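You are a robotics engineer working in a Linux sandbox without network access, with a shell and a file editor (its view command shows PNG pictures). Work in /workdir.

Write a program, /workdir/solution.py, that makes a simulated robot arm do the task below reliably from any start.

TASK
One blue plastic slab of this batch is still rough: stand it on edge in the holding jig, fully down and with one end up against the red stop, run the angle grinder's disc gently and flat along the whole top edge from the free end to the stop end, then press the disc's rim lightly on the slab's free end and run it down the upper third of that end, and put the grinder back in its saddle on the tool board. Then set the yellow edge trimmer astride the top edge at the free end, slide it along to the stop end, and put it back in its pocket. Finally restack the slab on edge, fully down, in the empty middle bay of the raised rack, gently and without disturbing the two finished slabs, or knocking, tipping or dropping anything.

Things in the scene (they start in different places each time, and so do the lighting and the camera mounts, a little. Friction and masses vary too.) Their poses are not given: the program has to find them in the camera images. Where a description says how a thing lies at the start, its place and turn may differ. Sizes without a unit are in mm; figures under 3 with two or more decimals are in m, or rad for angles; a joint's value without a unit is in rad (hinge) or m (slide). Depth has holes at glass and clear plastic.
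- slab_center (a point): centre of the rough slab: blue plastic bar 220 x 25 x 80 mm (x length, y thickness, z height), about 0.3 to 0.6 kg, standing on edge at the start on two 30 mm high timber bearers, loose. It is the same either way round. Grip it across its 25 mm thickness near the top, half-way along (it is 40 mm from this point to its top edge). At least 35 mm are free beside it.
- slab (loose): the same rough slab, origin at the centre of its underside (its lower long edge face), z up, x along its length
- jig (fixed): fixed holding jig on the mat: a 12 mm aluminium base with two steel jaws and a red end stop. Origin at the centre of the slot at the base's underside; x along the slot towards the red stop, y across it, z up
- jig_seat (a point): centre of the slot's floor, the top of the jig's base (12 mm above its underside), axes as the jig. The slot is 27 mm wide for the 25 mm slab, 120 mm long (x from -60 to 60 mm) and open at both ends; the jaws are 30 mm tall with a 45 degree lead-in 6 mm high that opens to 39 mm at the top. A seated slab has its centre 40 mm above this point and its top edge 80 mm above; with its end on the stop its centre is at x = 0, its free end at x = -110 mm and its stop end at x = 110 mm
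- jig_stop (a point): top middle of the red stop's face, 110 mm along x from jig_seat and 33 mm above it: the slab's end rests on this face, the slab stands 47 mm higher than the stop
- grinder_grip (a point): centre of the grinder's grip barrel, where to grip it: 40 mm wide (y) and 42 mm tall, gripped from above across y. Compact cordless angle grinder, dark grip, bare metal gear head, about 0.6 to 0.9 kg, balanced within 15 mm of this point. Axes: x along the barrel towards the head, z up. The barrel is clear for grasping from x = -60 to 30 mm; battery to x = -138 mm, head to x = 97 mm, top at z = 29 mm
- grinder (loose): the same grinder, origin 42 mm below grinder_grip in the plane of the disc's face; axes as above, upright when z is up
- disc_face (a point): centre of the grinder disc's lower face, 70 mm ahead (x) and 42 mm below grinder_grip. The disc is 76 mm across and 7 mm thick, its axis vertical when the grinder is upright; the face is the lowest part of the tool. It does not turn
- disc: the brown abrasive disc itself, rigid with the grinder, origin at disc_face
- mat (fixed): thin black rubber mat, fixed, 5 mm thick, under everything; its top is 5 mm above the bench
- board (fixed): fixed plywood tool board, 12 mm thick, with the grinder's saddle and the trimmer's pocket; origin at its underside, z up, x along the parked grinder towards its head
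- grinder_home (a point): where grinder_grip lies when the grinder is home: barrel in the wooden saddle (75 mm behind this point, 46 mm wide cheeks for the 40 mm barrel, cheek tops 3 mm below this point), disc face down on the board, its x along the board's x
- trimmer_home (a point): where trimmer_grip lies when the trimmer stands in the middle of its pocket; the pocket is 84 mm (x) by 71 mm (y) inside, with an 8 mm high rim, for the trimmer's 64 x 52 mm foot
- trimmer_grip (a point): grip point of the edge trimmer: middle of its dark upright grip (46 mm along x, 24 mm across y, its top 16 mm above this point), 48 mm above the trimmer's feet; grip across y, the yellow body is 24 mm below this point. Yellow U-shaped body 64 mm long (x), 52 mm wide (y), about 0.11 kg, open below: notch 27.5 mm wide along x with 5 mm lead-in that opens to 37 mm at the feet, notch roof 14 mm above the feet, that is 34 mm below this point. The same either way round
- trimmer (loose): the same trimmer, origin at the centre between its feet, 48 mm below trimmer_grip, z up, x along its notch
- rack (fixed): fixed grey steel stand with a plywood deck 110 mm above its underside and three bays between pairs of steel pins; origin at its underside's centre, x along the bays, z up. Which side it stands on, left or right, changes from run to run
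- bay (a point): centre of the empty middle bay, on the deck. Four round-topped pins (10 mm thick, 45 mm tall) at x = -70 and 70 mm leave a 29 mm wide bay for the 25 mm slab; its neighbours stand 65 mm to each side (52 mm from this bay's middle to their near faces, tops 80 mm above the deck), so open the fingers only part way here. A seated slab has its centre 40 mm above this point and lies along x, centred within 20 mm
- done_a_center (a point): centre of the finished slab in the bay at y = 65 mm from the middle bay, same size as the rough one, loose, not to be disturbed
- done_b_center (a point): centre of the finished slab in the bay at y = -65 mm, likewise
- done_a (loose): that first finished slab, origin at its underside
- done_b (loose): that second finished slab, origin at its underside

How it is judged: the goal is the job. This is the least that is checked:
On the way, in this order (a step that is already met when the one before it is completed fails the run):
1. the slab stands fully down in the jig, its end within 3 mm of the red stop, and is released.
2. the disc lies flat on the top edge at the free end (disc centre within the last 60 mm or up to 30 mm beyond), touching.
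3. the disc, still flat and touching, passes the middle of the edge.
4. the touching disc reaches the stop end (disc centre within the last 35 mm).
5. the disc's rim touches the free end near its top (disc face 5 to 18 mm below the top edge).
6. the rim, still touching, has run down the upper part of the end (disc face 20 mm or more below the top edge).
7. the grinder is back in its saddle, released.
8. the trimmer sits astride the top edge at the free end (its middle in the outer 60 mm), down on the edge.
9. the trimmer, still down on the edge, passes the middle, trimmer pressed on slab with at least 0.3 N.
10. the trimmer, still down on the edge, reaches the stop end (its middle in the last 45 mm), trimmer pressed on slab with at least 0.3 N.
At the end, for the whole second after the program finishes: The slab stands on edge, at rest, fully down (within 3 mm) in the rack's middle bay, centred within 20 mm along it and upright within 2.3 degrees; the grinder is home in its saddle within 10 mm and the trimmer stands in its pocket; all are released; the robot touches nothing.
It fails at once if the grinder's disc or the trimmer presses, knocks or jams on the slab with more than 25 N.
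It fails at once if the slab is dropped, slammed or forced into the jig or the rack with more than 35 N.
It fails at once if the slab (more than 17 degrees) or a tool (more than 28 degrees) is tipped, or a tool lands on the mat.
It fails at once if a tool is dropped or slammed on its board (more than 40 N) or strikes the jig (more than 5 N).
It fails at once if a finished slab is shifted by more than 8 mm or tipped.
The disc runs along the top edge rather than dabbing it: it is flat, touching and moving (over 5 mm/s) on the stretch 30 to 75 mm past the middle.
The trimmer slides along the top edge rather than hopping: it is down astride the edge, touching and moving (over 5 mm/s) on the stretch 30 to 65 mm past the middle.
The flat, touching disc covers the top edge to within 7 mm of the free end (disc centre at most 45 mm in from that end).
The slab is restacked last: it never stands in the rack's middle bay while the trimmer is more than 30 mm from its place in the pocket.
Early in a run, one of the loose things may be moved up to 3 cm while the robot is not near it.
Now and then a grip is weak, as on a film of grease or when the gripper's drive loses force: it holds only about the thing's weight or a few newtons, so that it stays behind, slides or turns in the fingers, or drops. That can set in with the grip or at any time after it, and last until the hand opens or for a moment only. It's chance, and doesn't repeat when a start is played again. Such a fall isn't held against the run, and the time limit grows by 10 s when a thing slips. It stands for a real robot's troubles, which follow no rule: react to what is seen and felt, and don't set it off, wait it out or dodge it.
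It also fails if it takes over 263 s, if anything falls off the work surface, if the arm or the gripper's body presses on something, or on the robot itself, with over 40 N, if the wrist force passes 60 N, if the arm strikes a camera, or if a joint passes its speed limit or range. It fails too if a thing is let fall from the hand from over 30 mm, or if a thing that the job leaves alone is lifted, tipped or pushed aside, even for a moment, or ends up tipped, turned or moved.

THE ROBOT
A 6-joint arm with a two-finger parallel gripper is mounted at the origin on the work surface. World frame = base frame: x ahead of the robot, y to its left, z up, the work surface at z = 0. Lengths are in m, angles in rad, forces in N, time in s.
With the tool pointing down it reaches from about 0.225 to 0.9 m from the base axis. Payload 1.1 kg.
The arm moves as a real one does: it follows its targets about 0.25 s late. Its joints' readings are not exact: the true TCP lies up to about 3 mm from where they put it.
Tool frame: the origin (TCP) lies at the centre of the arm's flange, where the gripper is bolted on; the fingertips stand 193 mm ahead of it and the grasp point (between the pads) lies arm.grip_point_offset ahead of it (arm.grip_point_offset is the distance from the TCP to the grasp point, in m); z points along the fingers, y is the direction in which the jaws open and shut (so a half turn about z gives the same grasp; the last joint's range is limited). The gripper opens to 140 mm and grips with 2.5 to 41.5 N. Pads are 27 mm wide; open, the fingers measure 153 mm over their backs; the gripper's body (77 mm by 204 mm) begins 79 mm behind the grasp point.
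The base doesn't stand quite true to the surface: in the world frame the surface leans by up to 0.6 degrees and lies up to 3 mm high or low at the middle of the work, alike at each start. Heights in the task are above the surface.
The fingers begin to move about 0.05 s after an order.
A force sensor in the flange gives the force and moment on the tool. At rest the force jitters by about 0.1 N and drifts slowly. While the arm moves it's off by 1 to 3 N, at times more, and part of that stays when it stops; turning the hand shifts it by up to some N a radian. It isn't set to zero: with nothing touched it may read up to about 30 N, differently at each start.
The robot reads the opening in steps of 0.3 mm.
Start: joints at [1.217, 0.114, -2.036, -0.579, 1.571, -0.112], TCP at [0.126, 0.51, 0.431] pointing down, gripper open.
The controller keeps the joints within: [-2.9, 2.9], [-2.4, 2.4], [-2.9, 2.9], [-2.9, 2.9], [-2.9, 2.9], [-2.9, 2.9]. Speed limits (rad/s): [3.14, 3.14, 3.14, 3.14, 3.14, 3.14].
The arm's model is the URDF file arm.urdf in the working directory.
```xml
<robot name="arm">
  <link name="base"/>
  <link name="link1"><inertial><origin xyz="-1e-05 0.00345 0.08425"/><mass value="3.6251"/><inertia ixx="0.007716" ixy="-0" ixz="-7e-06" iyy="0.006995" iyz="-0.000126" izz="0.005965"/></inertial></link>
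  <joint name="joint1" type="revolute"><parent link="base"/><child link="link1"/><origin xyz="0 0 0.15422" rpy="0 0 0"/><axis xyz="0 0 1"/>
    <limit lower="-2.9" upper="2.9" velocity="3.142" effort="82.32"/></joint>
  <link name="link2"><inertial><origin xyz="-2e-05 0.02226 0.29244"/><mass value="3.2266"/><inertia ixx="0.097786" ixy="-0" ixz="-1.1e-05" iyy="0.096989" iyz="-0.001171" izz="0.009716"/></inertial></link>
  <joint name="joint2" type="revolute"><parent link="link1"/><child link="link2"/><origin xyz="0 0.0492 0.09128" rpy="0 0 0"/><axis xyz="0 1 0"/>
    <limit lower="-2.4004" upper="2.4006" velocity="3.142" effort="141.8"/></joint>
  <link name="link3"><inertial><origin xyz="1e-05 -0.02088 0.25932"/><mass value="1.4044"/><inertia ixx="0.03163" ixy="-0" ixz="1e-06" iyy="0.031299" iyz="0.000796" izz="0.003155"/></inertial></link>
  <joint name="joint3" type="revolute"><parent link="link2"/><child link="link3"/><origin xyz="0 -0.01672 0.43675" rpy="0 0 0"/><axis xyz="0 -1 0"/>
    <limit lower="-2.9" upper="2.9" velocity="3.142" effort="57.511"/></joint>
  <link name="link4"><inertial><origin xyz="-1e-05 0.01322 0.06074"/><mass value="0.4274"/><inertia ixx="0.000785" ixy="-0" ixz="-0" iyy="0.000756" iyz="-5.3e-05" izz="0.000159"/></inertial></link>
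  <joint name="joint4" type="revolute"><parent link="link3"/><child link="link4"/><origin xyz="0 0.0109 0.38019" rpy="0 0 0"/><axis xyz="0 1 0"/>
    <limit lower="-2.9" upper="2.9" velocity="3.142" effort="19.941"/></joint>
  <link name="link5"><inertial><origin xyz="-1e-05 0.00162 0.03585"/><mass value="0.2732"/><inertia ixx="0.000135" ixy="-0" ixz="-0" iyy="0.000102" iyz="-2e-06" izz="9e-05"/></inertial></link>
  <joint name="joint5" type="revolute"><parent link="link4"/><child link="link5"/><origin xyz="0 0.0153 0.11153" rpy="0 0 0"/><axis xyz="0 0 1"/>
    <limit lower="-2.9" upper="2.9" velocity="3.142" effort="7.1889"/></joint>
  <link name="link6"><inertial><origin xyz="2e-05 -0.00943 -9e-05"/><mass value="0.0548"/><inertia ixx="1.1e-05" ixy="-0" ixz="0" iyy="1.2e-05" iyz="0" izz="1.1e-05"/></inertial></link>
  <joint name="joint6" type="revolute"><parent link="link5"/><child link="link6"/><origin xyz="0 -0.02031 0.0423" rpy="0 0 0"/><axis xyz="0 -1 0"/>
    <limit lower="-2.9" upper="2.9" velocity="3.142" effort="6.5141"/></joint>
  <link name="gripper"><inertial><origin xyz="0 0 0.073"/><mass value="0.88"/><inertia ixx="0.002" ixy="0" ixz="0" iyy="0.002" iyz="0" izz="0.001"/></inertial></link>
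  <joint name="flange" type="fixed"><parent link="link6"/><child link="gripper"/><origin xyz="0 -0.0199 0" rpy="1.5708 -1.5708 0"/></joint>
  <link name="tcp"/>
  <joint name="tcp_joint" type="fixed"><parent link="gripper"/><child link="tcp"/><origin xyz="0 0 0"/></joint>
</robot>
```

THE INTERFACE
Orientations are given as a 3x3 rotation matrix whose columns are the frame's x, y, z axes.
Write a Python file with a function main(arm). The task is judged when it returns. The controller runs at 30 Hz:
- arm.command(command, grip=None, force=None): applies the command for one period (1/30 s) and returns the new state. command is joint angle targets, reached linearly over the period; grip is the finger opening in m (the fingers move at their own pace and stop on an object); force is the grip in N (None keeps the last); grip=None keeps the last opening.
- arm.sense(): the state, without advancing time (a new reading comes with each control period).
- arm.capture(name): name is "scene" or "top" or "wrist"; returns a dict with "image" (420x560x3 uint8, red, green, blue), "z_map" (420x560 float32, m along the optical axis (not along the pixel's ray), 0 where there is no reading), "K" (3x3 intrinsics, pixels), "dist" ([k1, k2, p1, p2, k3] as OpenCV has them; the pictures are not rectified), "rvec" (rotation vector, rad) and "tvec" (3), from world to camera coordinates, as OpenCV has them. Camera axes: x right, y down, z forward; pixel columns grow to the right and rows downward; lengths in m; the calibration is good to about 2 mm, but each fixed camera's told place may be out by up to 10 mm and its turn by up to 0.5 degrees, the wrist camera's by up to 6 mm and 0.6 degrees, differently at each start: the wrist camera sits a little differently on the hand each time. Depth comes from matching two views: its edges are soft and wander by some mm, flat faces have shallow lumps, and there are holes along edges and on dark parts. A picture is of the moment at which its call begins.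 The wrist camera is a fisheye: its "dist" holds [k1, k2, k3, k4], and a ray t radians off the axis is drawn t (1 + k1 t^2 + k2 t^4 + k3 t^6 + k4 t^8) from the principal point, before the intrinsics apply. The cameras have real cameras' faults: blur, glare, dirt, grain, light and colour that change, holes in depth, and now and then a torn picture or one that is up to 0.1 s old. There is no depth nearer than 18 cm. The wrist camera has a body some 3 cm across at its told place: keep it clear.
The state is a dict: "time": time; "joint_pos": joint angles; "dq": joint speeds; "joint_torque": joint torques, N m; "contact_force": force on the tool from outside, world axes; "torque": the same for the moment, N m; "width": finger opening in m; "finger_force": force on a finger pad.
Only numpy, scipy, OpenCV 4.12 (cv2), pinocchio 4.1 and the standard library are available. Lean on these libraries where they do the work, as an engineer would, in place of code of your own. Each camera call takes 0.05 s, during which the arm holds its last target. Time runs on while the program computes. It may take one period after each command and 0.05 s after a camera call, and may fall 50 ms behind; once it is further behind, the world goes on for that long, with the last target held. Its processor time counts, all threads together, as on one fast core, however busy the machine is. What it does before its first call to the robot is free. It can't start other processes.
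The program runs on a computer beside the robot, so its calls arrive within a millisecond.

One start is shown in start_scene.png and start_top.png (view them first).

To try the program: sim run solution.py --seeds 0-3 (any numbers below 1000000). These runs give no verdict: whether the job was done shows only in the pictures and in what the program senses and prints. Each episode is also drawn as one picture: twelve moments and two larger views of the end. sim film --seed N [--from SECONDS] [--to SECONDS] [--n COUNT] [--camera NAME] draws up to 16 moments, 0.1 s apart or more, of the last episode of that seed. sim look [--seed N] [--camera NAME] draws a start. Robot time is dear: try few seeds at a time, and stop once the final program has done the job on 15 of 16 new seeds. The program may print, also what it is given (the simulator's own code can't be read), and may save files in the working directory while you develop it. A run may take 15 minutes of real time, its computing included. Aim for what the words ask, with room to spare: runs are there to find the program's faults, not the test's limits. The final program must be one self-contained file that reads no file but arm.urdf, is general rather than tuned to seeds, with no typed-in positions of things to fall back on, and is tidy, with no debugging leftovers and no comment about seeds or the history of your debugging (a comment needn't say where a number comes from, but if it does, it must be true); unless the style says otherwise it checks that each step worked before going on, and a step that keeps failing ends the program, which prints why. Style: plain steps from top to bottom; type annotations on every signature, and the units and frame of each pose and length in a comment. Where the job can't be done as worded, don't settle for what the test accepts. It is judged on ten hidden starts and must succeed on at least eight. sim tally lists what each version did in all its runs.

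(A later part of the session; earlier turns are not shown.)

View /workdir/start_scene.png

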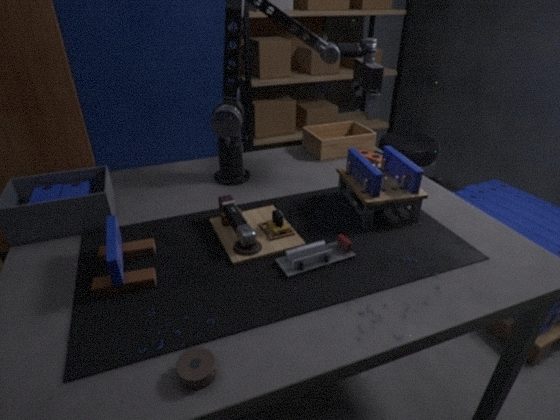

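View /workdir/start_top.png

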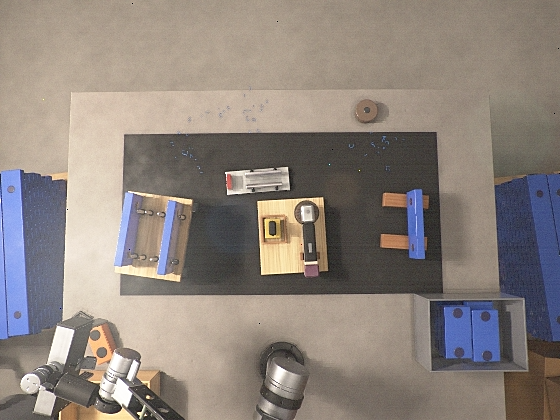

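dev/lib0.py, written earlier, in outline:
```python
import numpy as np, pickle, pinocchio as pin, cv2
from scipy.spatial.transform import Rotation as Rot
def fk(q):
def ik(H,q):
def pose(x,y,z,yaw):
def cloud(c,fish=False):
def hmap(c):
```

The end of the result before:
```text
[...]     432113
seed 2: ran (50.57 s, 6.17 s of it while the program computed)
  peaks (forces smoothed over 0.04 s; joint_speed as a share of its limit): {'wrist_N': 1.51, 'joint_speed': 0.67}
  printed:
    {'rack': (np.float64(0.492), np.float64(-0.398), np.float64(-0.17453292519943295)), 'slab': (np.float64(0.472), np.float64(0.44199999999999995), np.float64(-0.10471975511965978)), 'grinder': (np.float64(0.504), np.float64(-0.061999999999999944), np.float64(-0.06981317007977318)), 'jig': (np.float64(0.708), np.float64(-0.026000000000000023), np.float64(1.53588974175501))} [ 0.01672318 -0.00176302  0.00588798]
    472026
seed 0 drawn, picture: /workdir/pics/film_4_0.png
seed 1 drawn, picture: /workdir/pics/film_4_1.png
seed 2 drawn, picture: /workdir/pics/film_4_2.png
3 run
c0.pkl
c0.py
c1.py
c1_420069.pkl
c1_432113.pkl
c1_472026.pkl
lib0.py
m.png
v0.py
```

```bash
cd /workdir; cat > dev/v1.py <<'E'
import sys; sys.path.insert(0,'dev')
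from lib0 import *
o=pickle.load(open(sys.argv[1],'rb'))
ims=[c['image'][...,::-1] for n,s,c in o['shots']]
print([n for n,s,c in o['shots']])
while len(ims)%4: ims.append(ims[0]*0)
cv2.imwrite('dev/m.png',np.vstack([np.hstack(ims[i:i+4]) for i in range(0,len(ims),4)]))
E
python dev/v1.py dev/c1_420069.pkl
```

View /workdir/dev/m.png

```text
['slab', 'slab', 'slab', 'slab', 'grinder', 'grinder', 'grinder', 'jig', 'jig', 'jig', 'rack', 'rack', 'rack', 'rack']
```

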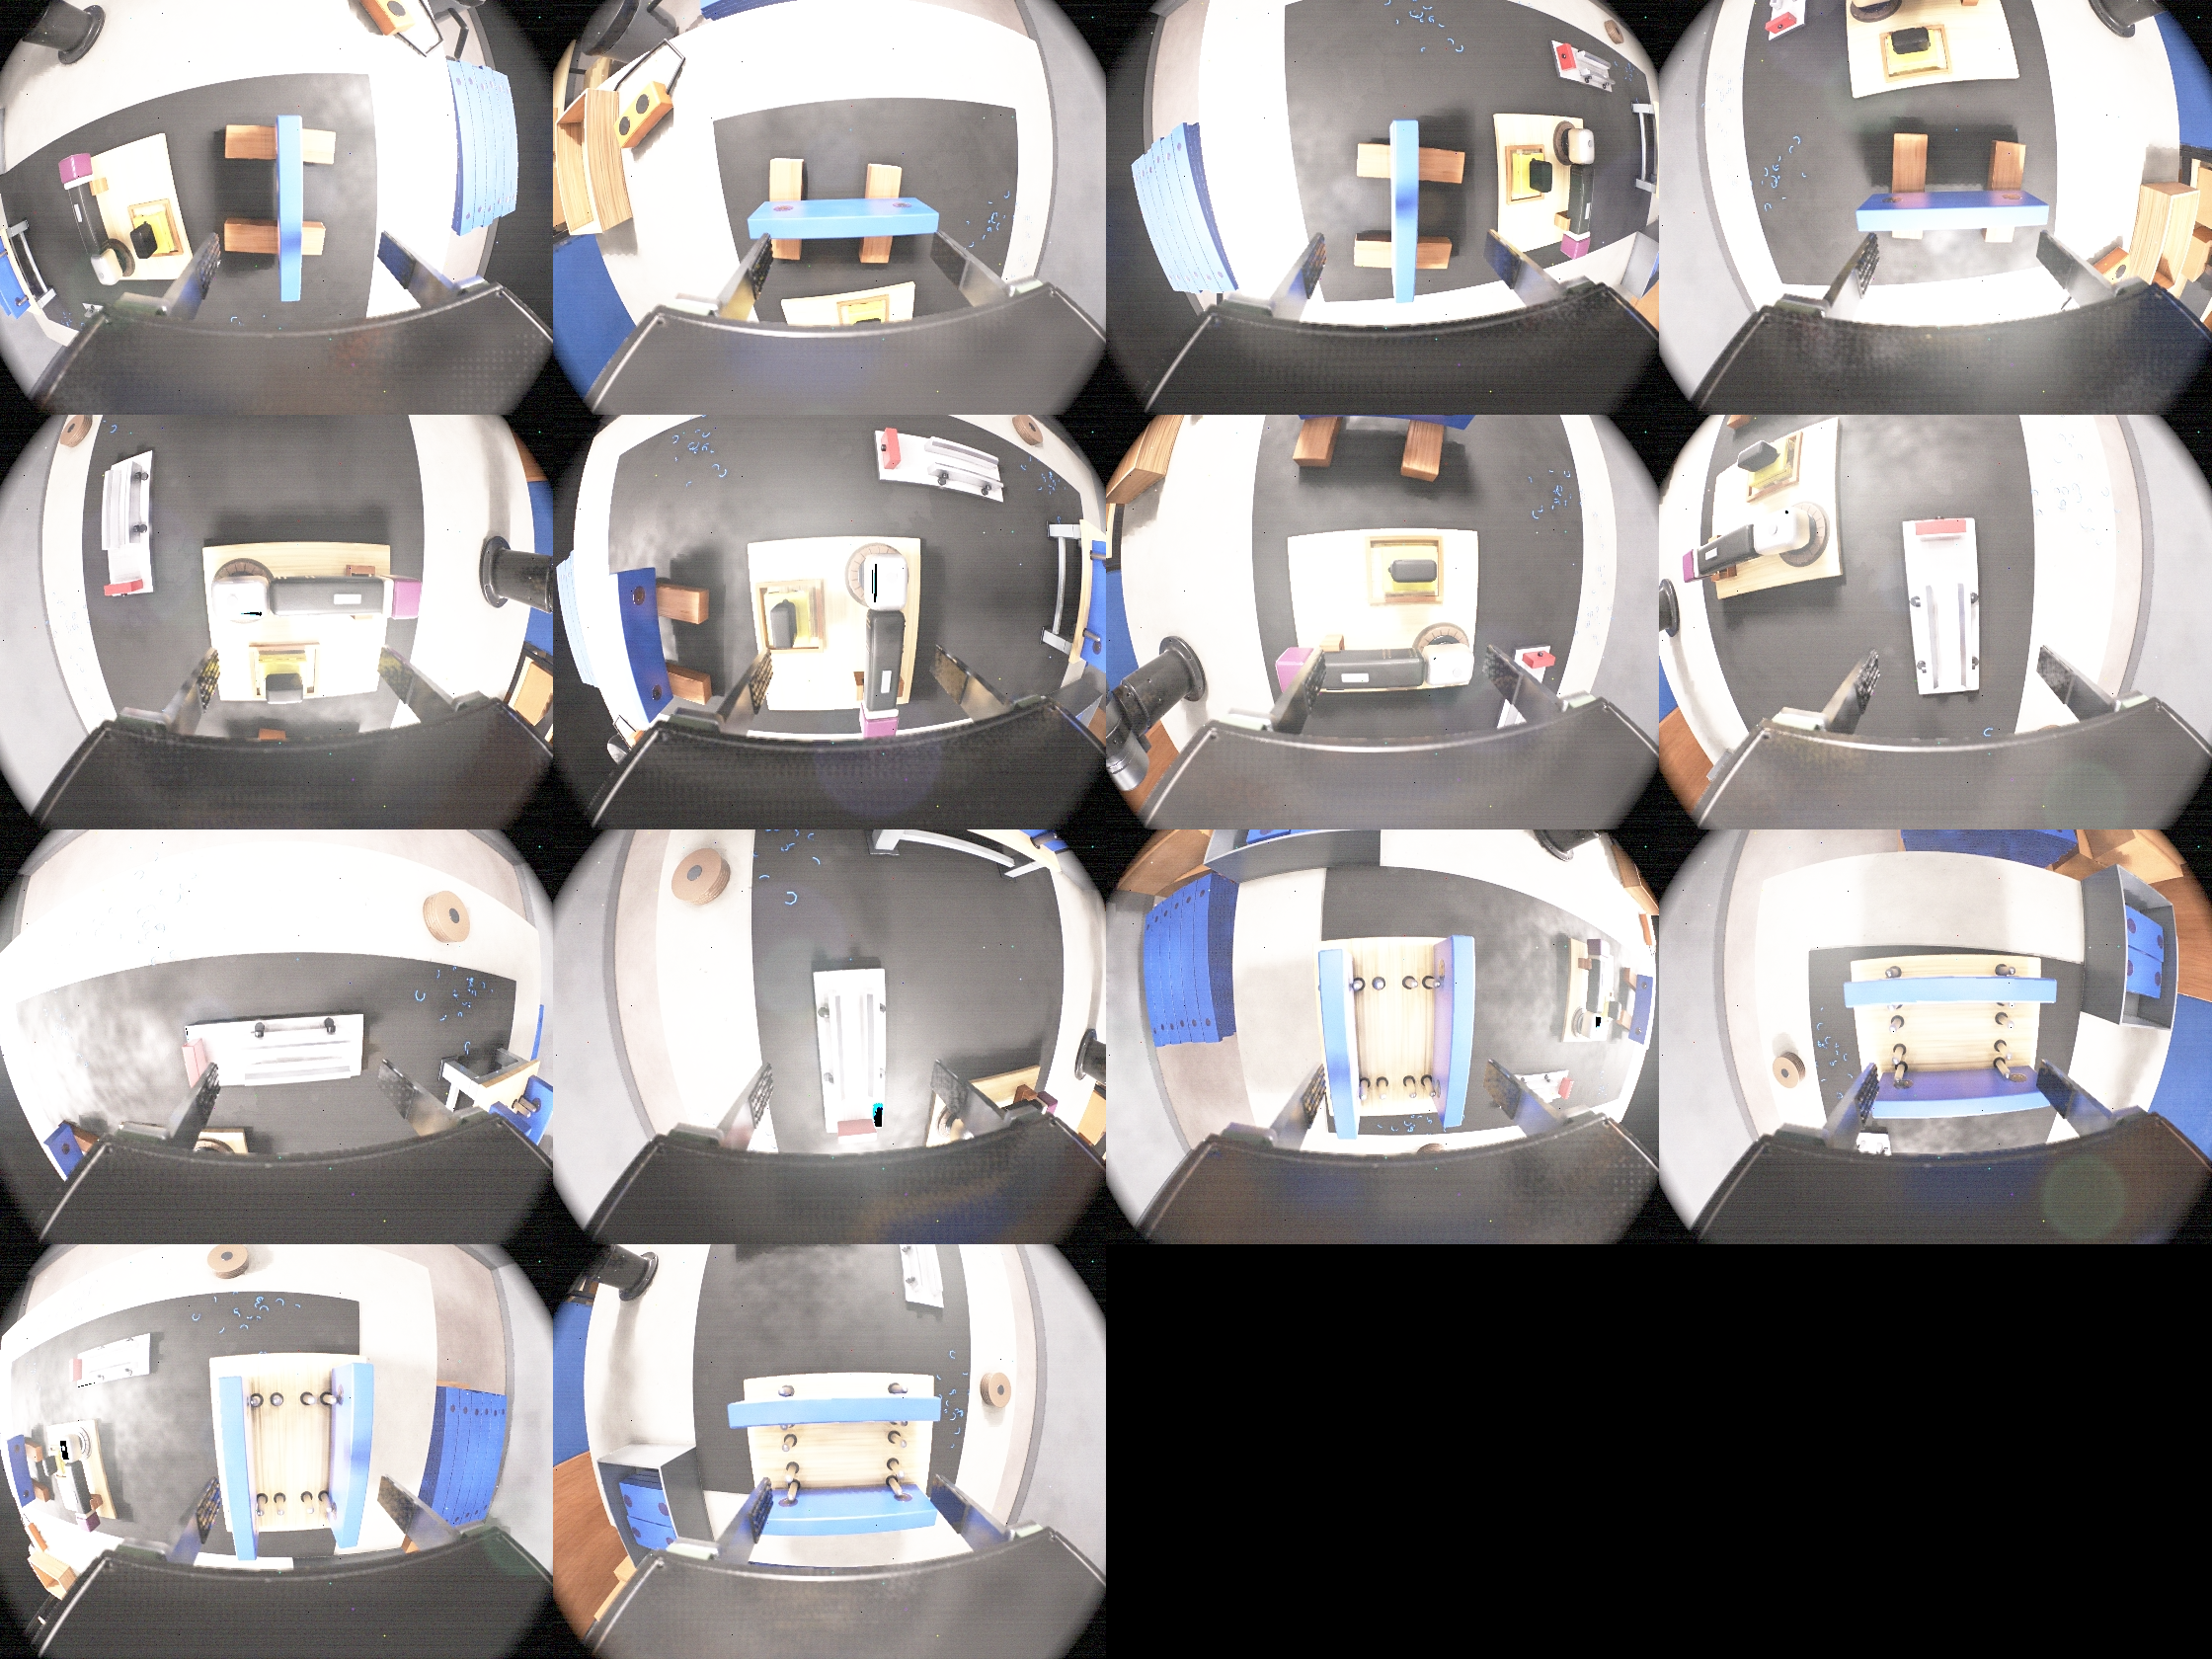

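```bash
cd /workdir; cat > dev/v2.py <<'E'
import sys; sys.path.insert(0,'dev')
from lib0 import *
o=pickle.load(open(sys.argv[1],'rb'))
rows=[]
for i in map(int,sys.argv[2:]):
    n,s,c=o['shots'][i]; P=cloud(c,True)
    h=cv2.applyColorMap(np.clip((P[...,2]+.01)/(.22 if n=='rack' else .13)*255,0,255).astype(np.uint8),cv2.COLORMAP_TURBO); h[c['z_map']==0]=0
    rows.append(np.vstack([cv2.resize(x[90:330,180:400],None,fx=2.5,fy=2.5,interpolation=cv2.INTER_CUBIC) for x in (c['image'][...,::-1],h)]))
cv2.imwrite('dev/m.png',np.hstack(rows))
E
python dev/v2.py dev/c1_420069.pkl 2 5 7 12; cp dev/m.png dev/m2.png; python dev/v1.py dev/c1_472026.pkl
```

View /workdir/dev/m2.png

View /workdir/dev/m.png

```text
['slab', 'slab', 'slab', 'slab', 'jig', 'jig', 'jig', 'grinder', 'grinder', 'grinder', 'rack', 'rack', 'rack']
```

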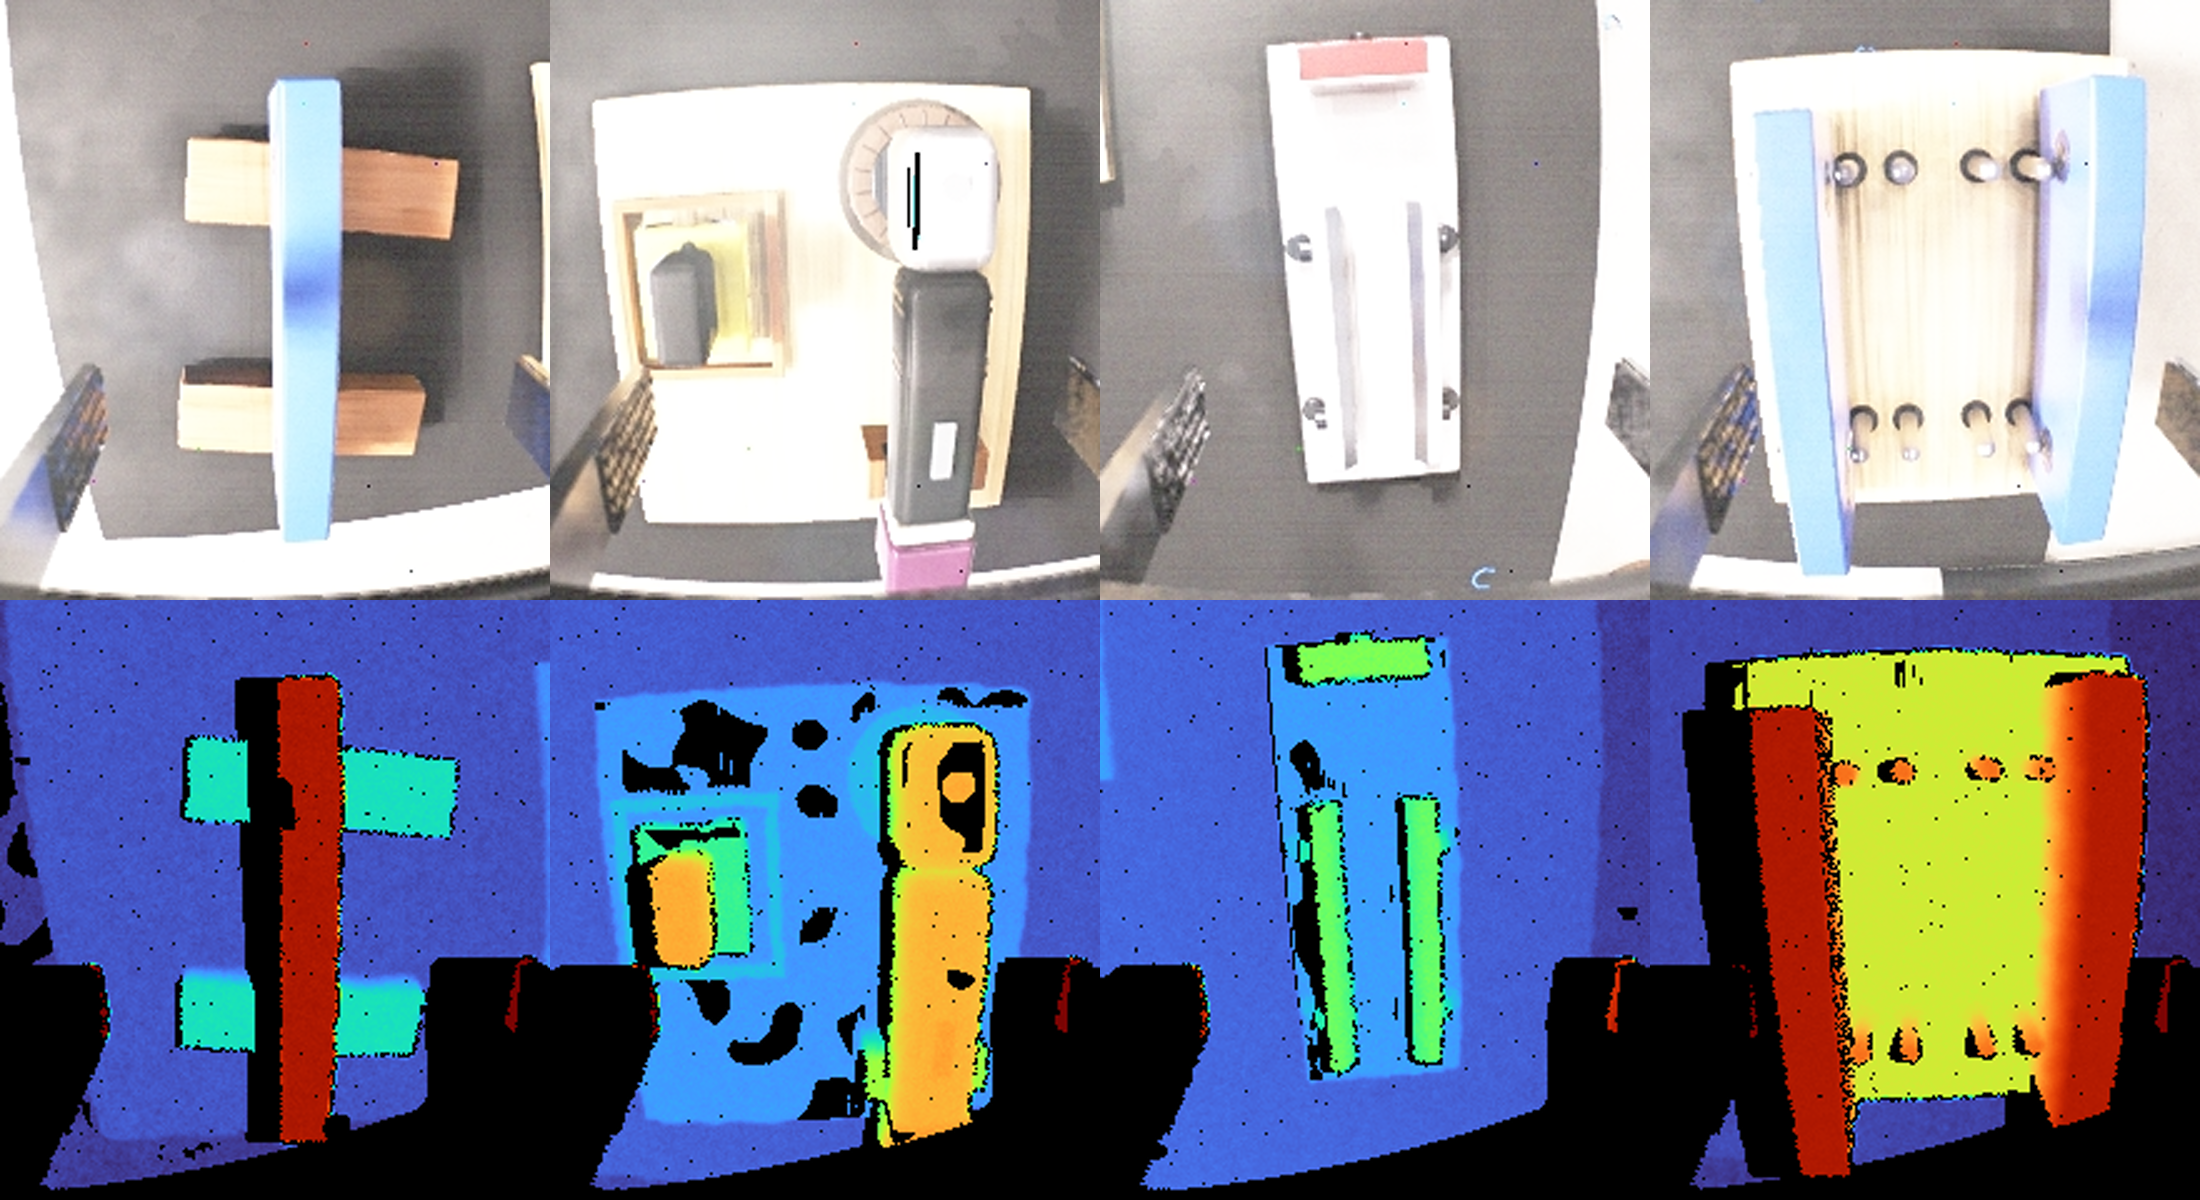

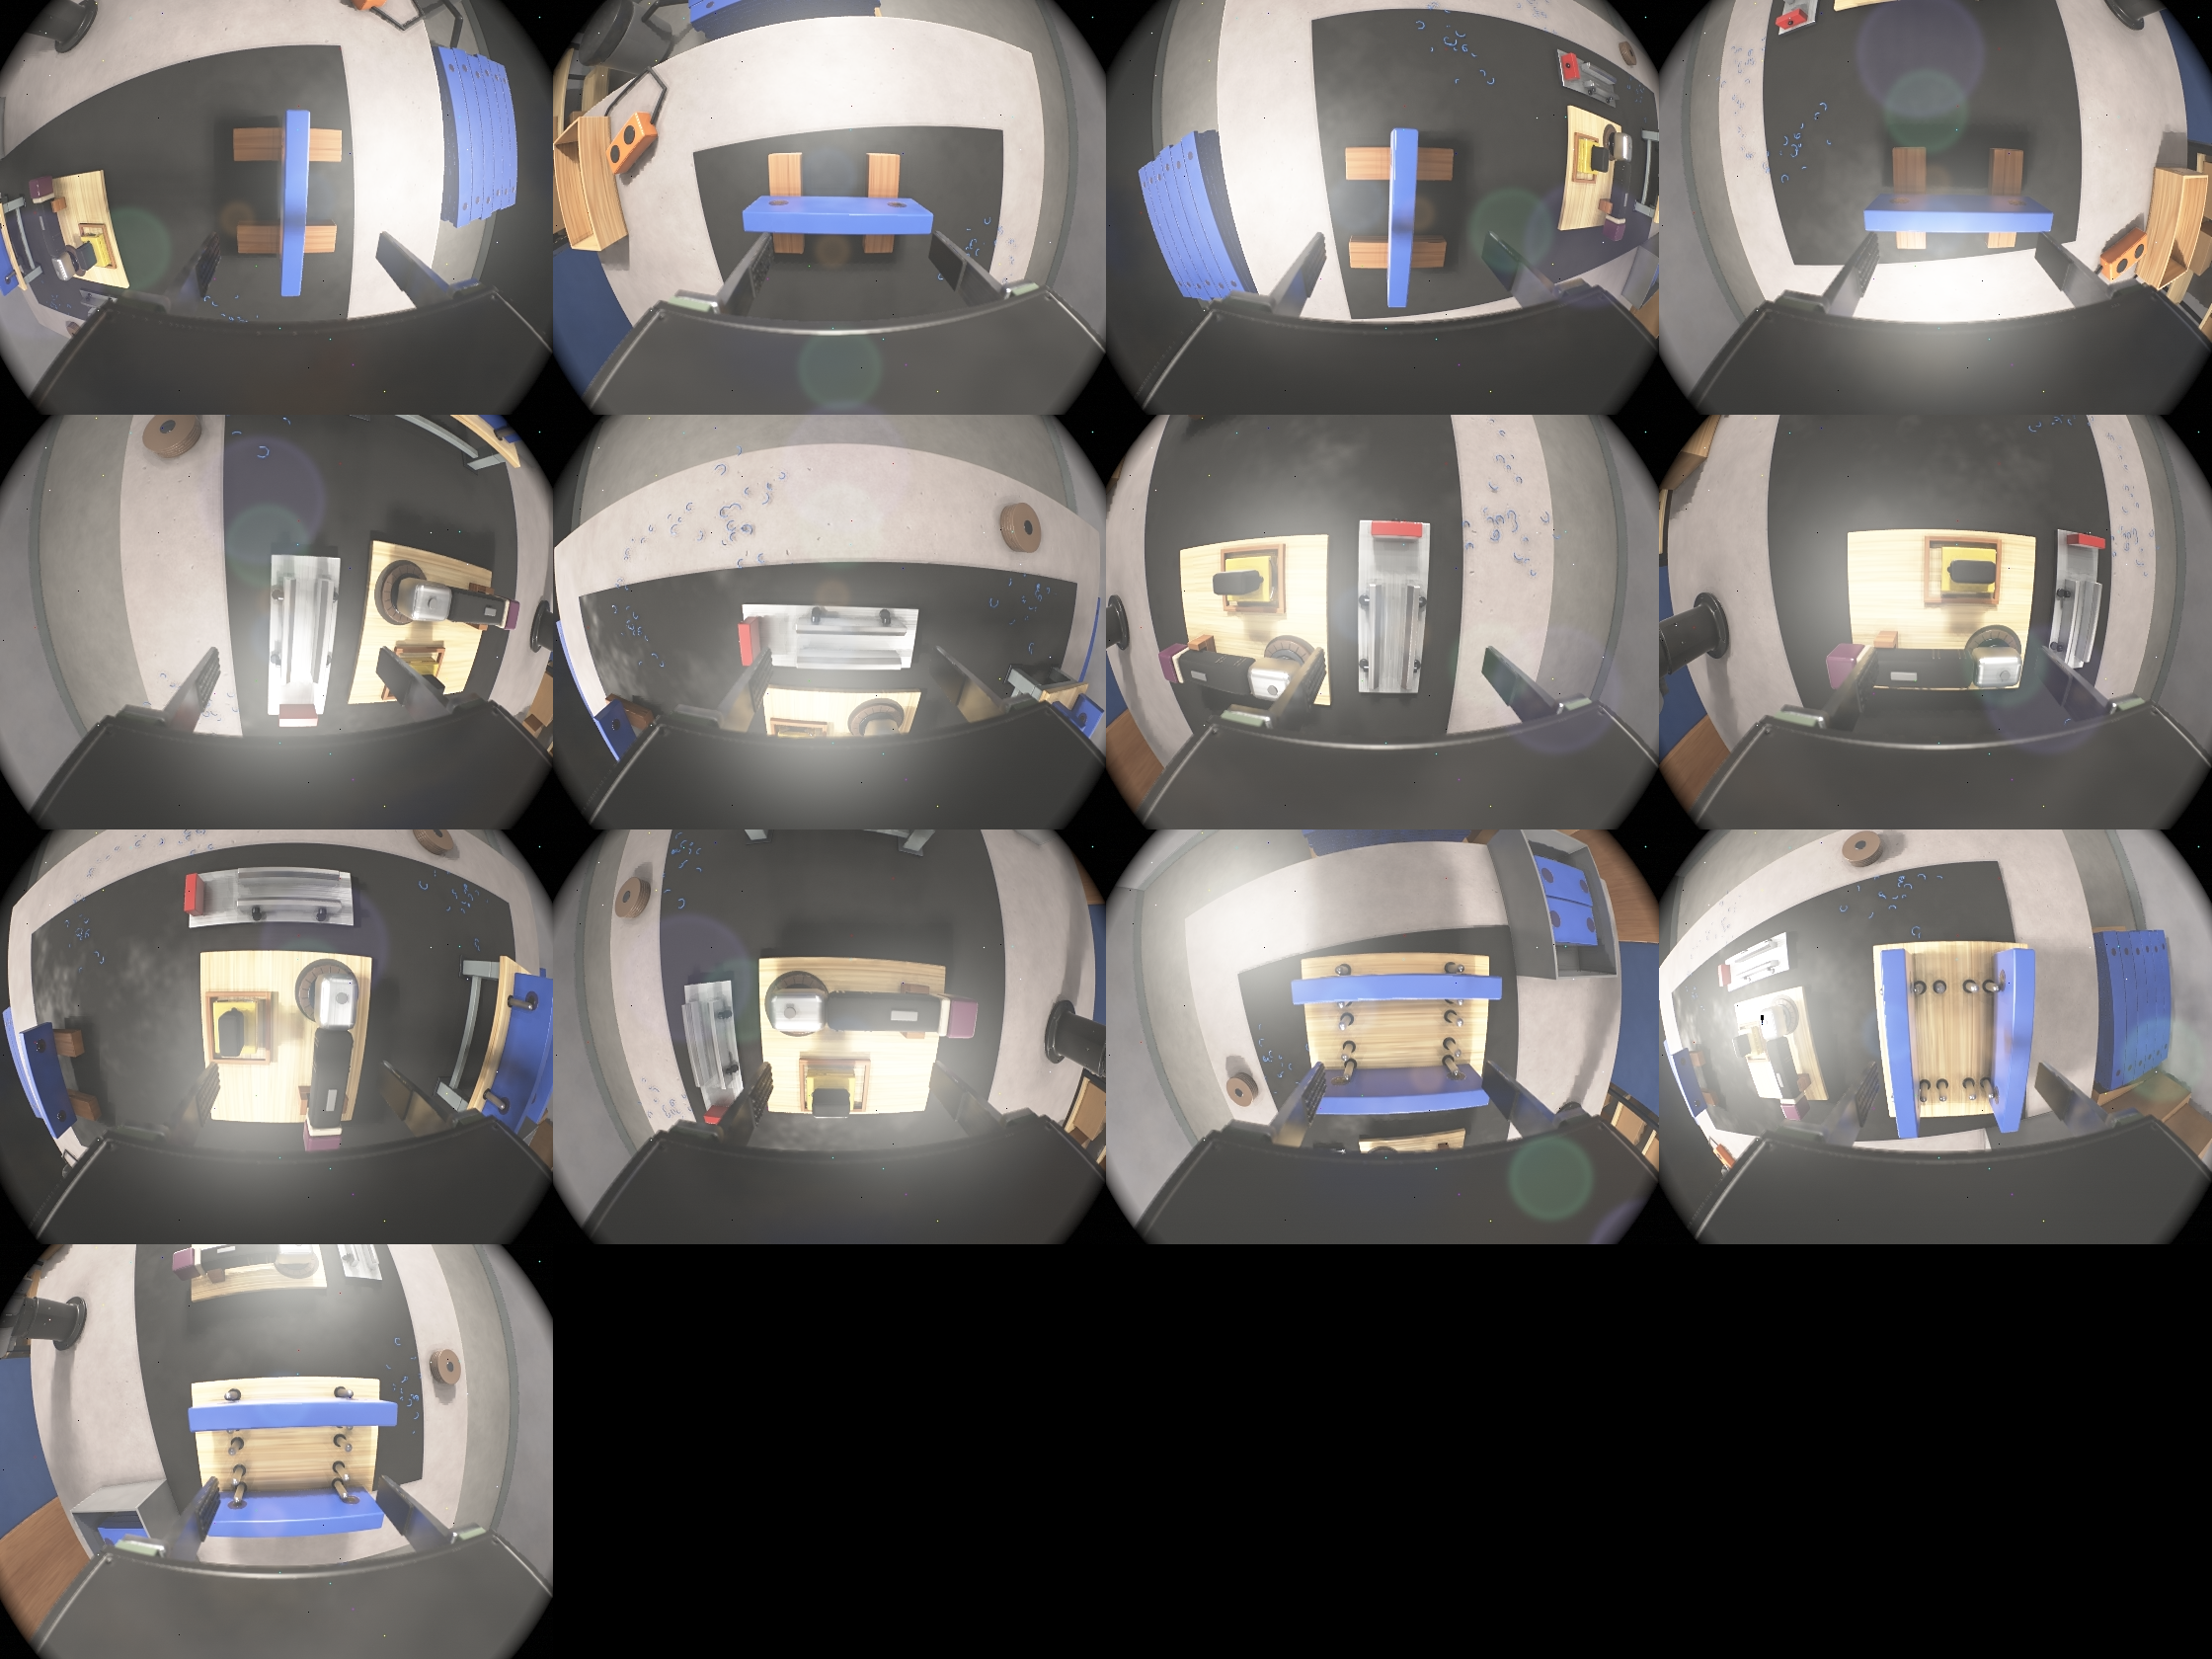

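```bash
cd /workdir; cat > dev/plot.py <<'E'
import numpy as np, cv2
def plot(panels,fn='dev/m.png',W=1800,Hh=230):
    out=[]
    for name,t,Y in panels:
        Y=np.array(Y,float).reshape(len(t),-1); t=np.array(t); im=np.full((Hh,W,3),255,np.uint8)
        lo,hi=np.nanmin(Y),np.nanmax(Y)+1e-9
        X=60+(t-t[0])/(t[-1]-t[0])*(W-70); py=lambda v:Hh-18-(v-lo)/(hi-lo)*(Hh-30)
        for v in np.linspace(lo,hi,5):
            cv2.line(im,(60,int(py(v))),(W,int(py(v))),(225,)*3); cv2.putText(im,f'{v:.3g}',(0,int(py(v))+4),0,.42,(0,0,0))
        for v in np.linspace(t[0],t[-1],21):
            x=int(60+(v-t[0])/(t[-1]-t[0])*(W-70)); cv2.line(im,(x,0),(x,Hh),(235,)*3); cv2.putText(im,f'{v:.1f}',(x-15,Hh-3),0,.4,(0,0,0))
        for k in range(Y.shape[1]):
            cv2.polylines(im,[np.c_[X,py(Y[:,k])].astype(np.int32)],False,[(0,0,220),(0,160,0),(220,0,0),(0,160,200),(200,0,200),(0,0,0)][k%6])
        cv2.putText(im,name,(70,14),0,.5,(0,0,0)); out.append(im)
    cv2.imwrite(fn,np.vstack(out))
E
cat > dev/a1.py <<'E'
import sys,glob; sys.path.insert(0,'dev')
from lib0 import *
from plot import plot
np.set_printoptions(precision=2,suppress=True,linewidth=200)
for fn in sorted(glob.glob('dev/c1_*.pkl')):
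  o=pickle.load(open(fn,'rb')); print(fn)
  for n,s,c in o['shots']:
    R=cv2.Rodrigues(np.array(c['rvec']))[0]; C=np.eye(4); C[:3,:3]=R.T; C[:3,3]=-R.T@np.array(c['tvec']).ravel()
    H=fk(s['joint_pos']); M=np.linalg.inv(H)@C
    P=cloud(c,True)[c['z_map']>0]; Q=P[(P[:,0]>.3)&(P[:,0]<.75)&(abs(P[:,1])<.5)&(np.linalg.norm(P[:,:2]-C[:2,3],axis=1)<.3)]
    A=np.c_[Q[:,:2]-H[:2,3],np.ones(len(Q))]; k=abs(Q[:,2]-.005)<.012
    for t in (.005,.003,.002,.002):
        w=np.linalg.lstsq(A[k],Q[k,2],rcond=None)[0]; k=abs(A@w-Q[:,2])<t
    print(n,M[:3,3]*1e3,H[:3,3]*1e3,round(np.degrees(np.arctan2(H[1,0],H[0,0]))),w*1e3,round((A@w-Q[:,2])[k].std()*1e3,2),s['contact_force'],s['torque'])
L=o['log']; t=[s['time'] for q,s in L]
F=np.array([s['contact_force'] for q,s in L]);Tq=np.array([s['torque'] for q,s in L])
pc=np.array([fk(q)[:3,3] for q,s in L]); pm=np.array([fk(s['joint_pos'])[:3,3] for q,s in L])
plot([('F',t,F-F[0]),('T',t,Tq-Tq[0]),('p',t,pm),('q',t,[s['joint_pos'] for q,s in L]),('err mm',t,np.clip((pc-pm)*1e3,-3,3))])
for k in range(3,12): print(k,np.abs(pc[:-k]-pm[k:]).max(0)*1e3)
E
python dev/a1.py
```

View /workdir/dev/m.png

```text
dev/c1_420069.pkl
slab [ 79.92  23.09 161.89] [420.18 398.15 180.7 ] 174 [  1.61 -17.65   2.13] 0.83 [  1.42  10.71 -25.48] [ 0.59 -0.14 -0.02]
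slab [ 79.92  23.09 161.89] [420.02 398.03 180.06] 84 [-9.58 -8.62  2.08] 0.83 [  6.81  15.18 -25.26] [ 0.43 -0.45 -0.16]
slab [ 79.92  23.09 161.89] [419.92 397.95 179.84] -6 [-0.42  2.72  2.15] 0.84 [ 11.87   9.78 -25.31] [ 0.09 -0.31 -0.06]
slab [ 79.92  23.09 161.89] [419.93 397.95 179.84] -96 [10.77 -6.75  2.16] 0.83 [  6.63   4.17 -25.11] [0.22 0.   0.06]
grinder [ 79.92  23.09 161.89] [436.25 102.02 140.87] -90 [ 9.23 -1.98  3.46] 0.81 [  7.29   4.83 -25.83] [0.21 0.03 0.04]
grinder [ 79.92  23.09 161.89] [436.02 102.   140.03] 0 [-3.11  5.85  3.45] 0.81 [ 11.75  10.21 -24.45] [ 0.11 -0.34 -0.09]
grinder [ 79.92  23.09 161.89] [435.88 101.99 139.88] 90 [-11.03  -6.41   3.43] 0.8 [  5.84  15.48 -25.47] [ 0.47 -0.44 -0.16]
jig [ 79.92  23.09 161.89] [680.31 -70.06 111.01] 88 [-11.01  -4.22   4.62] 0.75 [  6.94  15.73 -25.37] [ 0.48 -0.47 -0.14]
jig [ 79.92  23.09 161.89] [680.04 -70.01 110.08] -2 [-2.46  7.68  4.61] 0.73 [ 12.25   9.9  -25.83] [ 0.1  -0.34 -0.07]
jig [ 79.92  23.09 161.89] [679.9  -69.98 109.84] -92 [ 9.43 -0.58  4.64] 0.76 [  7.19   3.94 -25.14] [ 0.19 -0.01  0.05]
rack [ 79.92  23.09 161.89] [ 520.02 -418.01  250.09] -178 [ 3.85 -9.39  5.18] 0.89 [  1.31   9.47 -25.39] [ 0.54 -0.07 -0.  ]
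rack [ 79.92  23.09 161.89] [ 520.01 -418.    250.01] -88 [10.5   4.4   5.16] 0.92 [  7.26   5.11 -25.29] [0.21 0.01 0.07]
rack [ 79.92  23.09 161.89] [ 520.01 -417.99  250.01] 2 [-2.11 10.8   5.09] 0.9 [ 12.55  10.45 -25.43] [ 0.12 -0.37 -0.09]
rack [ 79.92  23.09 161.89] [ 520.01 -417.99  250.01] 92 [-9.47 -1.57  5.09] 0.91 [  6.62  14.83 -25.21] [ 0.47 -0.45 -0.15]
dev/c1_432113.pkl
rack [ 79.92  23.09 161.89] [476.01 414.02 250.09] 178 [  4.29 -11.1    2.85] 0.91 [ 2.74 -9.35 -5.92] [-0.1  -0.11  0.14]
rack [ 79.92  23.09 161.89] [476.   414.01 250.01] 88 [ -5.12 -10.9    2.86] 0.92 [  2.67 -13.46  -6.46] [-0.18  0.02 -0.11]
rack [ 79.92  23.09 161.89] [476.   414.01 250.01] -2 [-1.74 -3.52  2.6 ] 0.92 [ -2.59 -14.72  -5.95] [-0.04  0.09 -0.23]
rack [ 79.92  23.09 161.9 ] [476.   414.   250.01] -92 [  6.6  -17.58   0.68] 0.99 [-2.73 -9.73 -5.87] [ 0.02 -0.01  0.01]
jig [ 79.92  23.09 161.89] [684.3  114.04 111.01] -80 [ 2.21 -0.38  4.08] 0.77 [-3.1  -9.59 -6.02] [ 0.02  0.   -0.03]
jig [ 79.92  23.09 161.89] [684.03 114.03 110.08] 10 [-4.3  -0.52  4.03] 0.74 [ -1.28 -14.72  -6.6 ] [-0.07  0.11 -0.24]
jig [ 79.92  23.09 161.89] [683.93 113.81 109.85] 100 [-4.18 -7.62  4.03] 0.77 [  4.03 -12.94  -6.5 ] [-0.18 -0.01 -0.09]
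grinder [ 79.92  23.09 161.89] [405.47  -5.94 140.83] 86 [-5.02 -5.08  3.79] 0.8 [  2.72 -13.88  -6.33] [-0.17  0.03 -0.12]
grinder [ 79.92  23.09 161.89] [405.23  -5.91 140.02] -4 [-3.62  1.64  3.83] 0.8 [ -2.75 -14.31  -6.35] [-0.04  0.11 -0.24]
grinder [ 79.92  23.09 161.89] [405.1   -5.89 139.89] -94 [2.76 3.33 4.34] 0.81 [-2.27 -9.   -6.44] [ 0.04 -0.03  0.  ]
slab [ 79.92  23.09 161.89] [ 432.21 -270.13  180.69] -158 [ 4.08 -2.25  4.64] 0.82 [ 1.77 -7.87 -6.34] [-0.03 -0.1   0.12]
slab [ 79.92  23.09 161.89] [ 431.98 -270.1   180.06] -68 [2.86 4.52 4.63] 0.83 [ -2.92 -10.54  -6.21] [ 0.02  0.02 -0.07]
slab [ 79.92  23.09 161.89] [ 431.88 -270.03  179.86] 22 [-4.07  3.2   4.64] 0.83 [ -1.19 -15.06  -6.39] [-0.08  0.11 -0.27]
dev/c1_472026.pkl
slab [ 79.92  23.08 161.9 ] [472.14 442.12 180.7 ] 174 [ 1.01 -4.2  -0.39] 0.82 [ -1.5   -4.31 -21.39] [-0.31  0.05 -0.01]
slab [ 79.91  23.12 161.9 ] [472.02 442.02 180.06] 84 [ 3.74 -8.05 -0.45] 0.82 [ -0.17  -5.25 -21.58] [ 0.12  0.31 -0.08]
slab [ 79.92  23.08 161.9 ] [471.94 441.96 179.84] -6 [  0.33 -10.46  -0.37] 0.84 [ -1.65  -6.24 -21.86] [ 0.37 -0.11 -0.02]
slab [ 79.92  23.08 161.9 ] [471.93 441.95 179.84] -96 [-2.23 -7.27 -0.38] 0.84 [ -3.03  -4.2  -21.65] [-0.03 -0.36  0.07]
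jig [ 79.92  23.08 161.9 ] [708.3  -26.04 111.02] -92 [-4.47  6.05  3.77] 0.91 [ -2.8   -4.81 -21.76] [-0.03 -0.34  0.08]
jig [ 79.92  23.08 161.9 ] [708.04 -26.   110.08] -2 [-53.73  -5.46   3.14] 1.04 [ -2.37  -7.02 -21.32] [ 0.38 -0.09 -0.02]
jig [ 79.92  23.08 161.89] [707.9  -25.99 109.84] 88 [  0.22 -11.18   3.67] 0.91 [ -0.02  -5.5  -21.16] [ 0.09  0.33 -0.1 ]
grinder [ 79.92  23.08 161.9 ] [507.08 -22.14 140.95] 86 [ 2.21 -3.43  1.73] 0.82 [  0.04  -5.83 -22.12] [ 0.11  0.33 -0.08]
grinder [ 79.92  23.08 161.89] [506.83 -22.1  140.08] -4 [-0.94 -5.69  1.6 ] 0.79 [ -2.19  -5.83 -21.96] [ 0.37 -0.07  0.  ]
grinder [ 79.92  23.08 161.9 ] [506.69 -22.08 139.88] -94 [-3.76 -0.52  2.  ] 0.83 [ -3.1   -4.89 -21.96] [-0.04 -0.33  0.09]
rack [ 79.92  23.08 161.9 ] [ 492.01 -398.02  250.09] -100 [-3.03  3.64  2.61] 0.93 [ -2.46  -4.52 -21.22] [-0.06 -0.33  0.07]
rack [ 79.92  23.08 161.9 ] [ 492.   -398.    250.01] -10 [ 0.31 -2.2   2.44] 0.91 [ -2.07  -6.55 -21.7 ] [ 0.37 -0.12  0.  ]
rack [ 79.92  23.08 161.9 ] [ 492.   -398.    250.01] 80 [3.72 0.74 2.39] 0.91 [ -0.27  -5.1  -21.56] [ 0.13  0.32 -0.09]
3 [62.98 64.25 56.56]
4 [48.52 49.51 43.86]
5 [34.18 34.92 31.35]
6 [21.64 20.8  20.13]
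7 [13.62  9.27 13.34]
8 [19.12 15.66 19.05]
9 [31.54 29.18 31.42]
10 [44.57 43.65 44.12]
11 [57.83 58.37 56.62]
```

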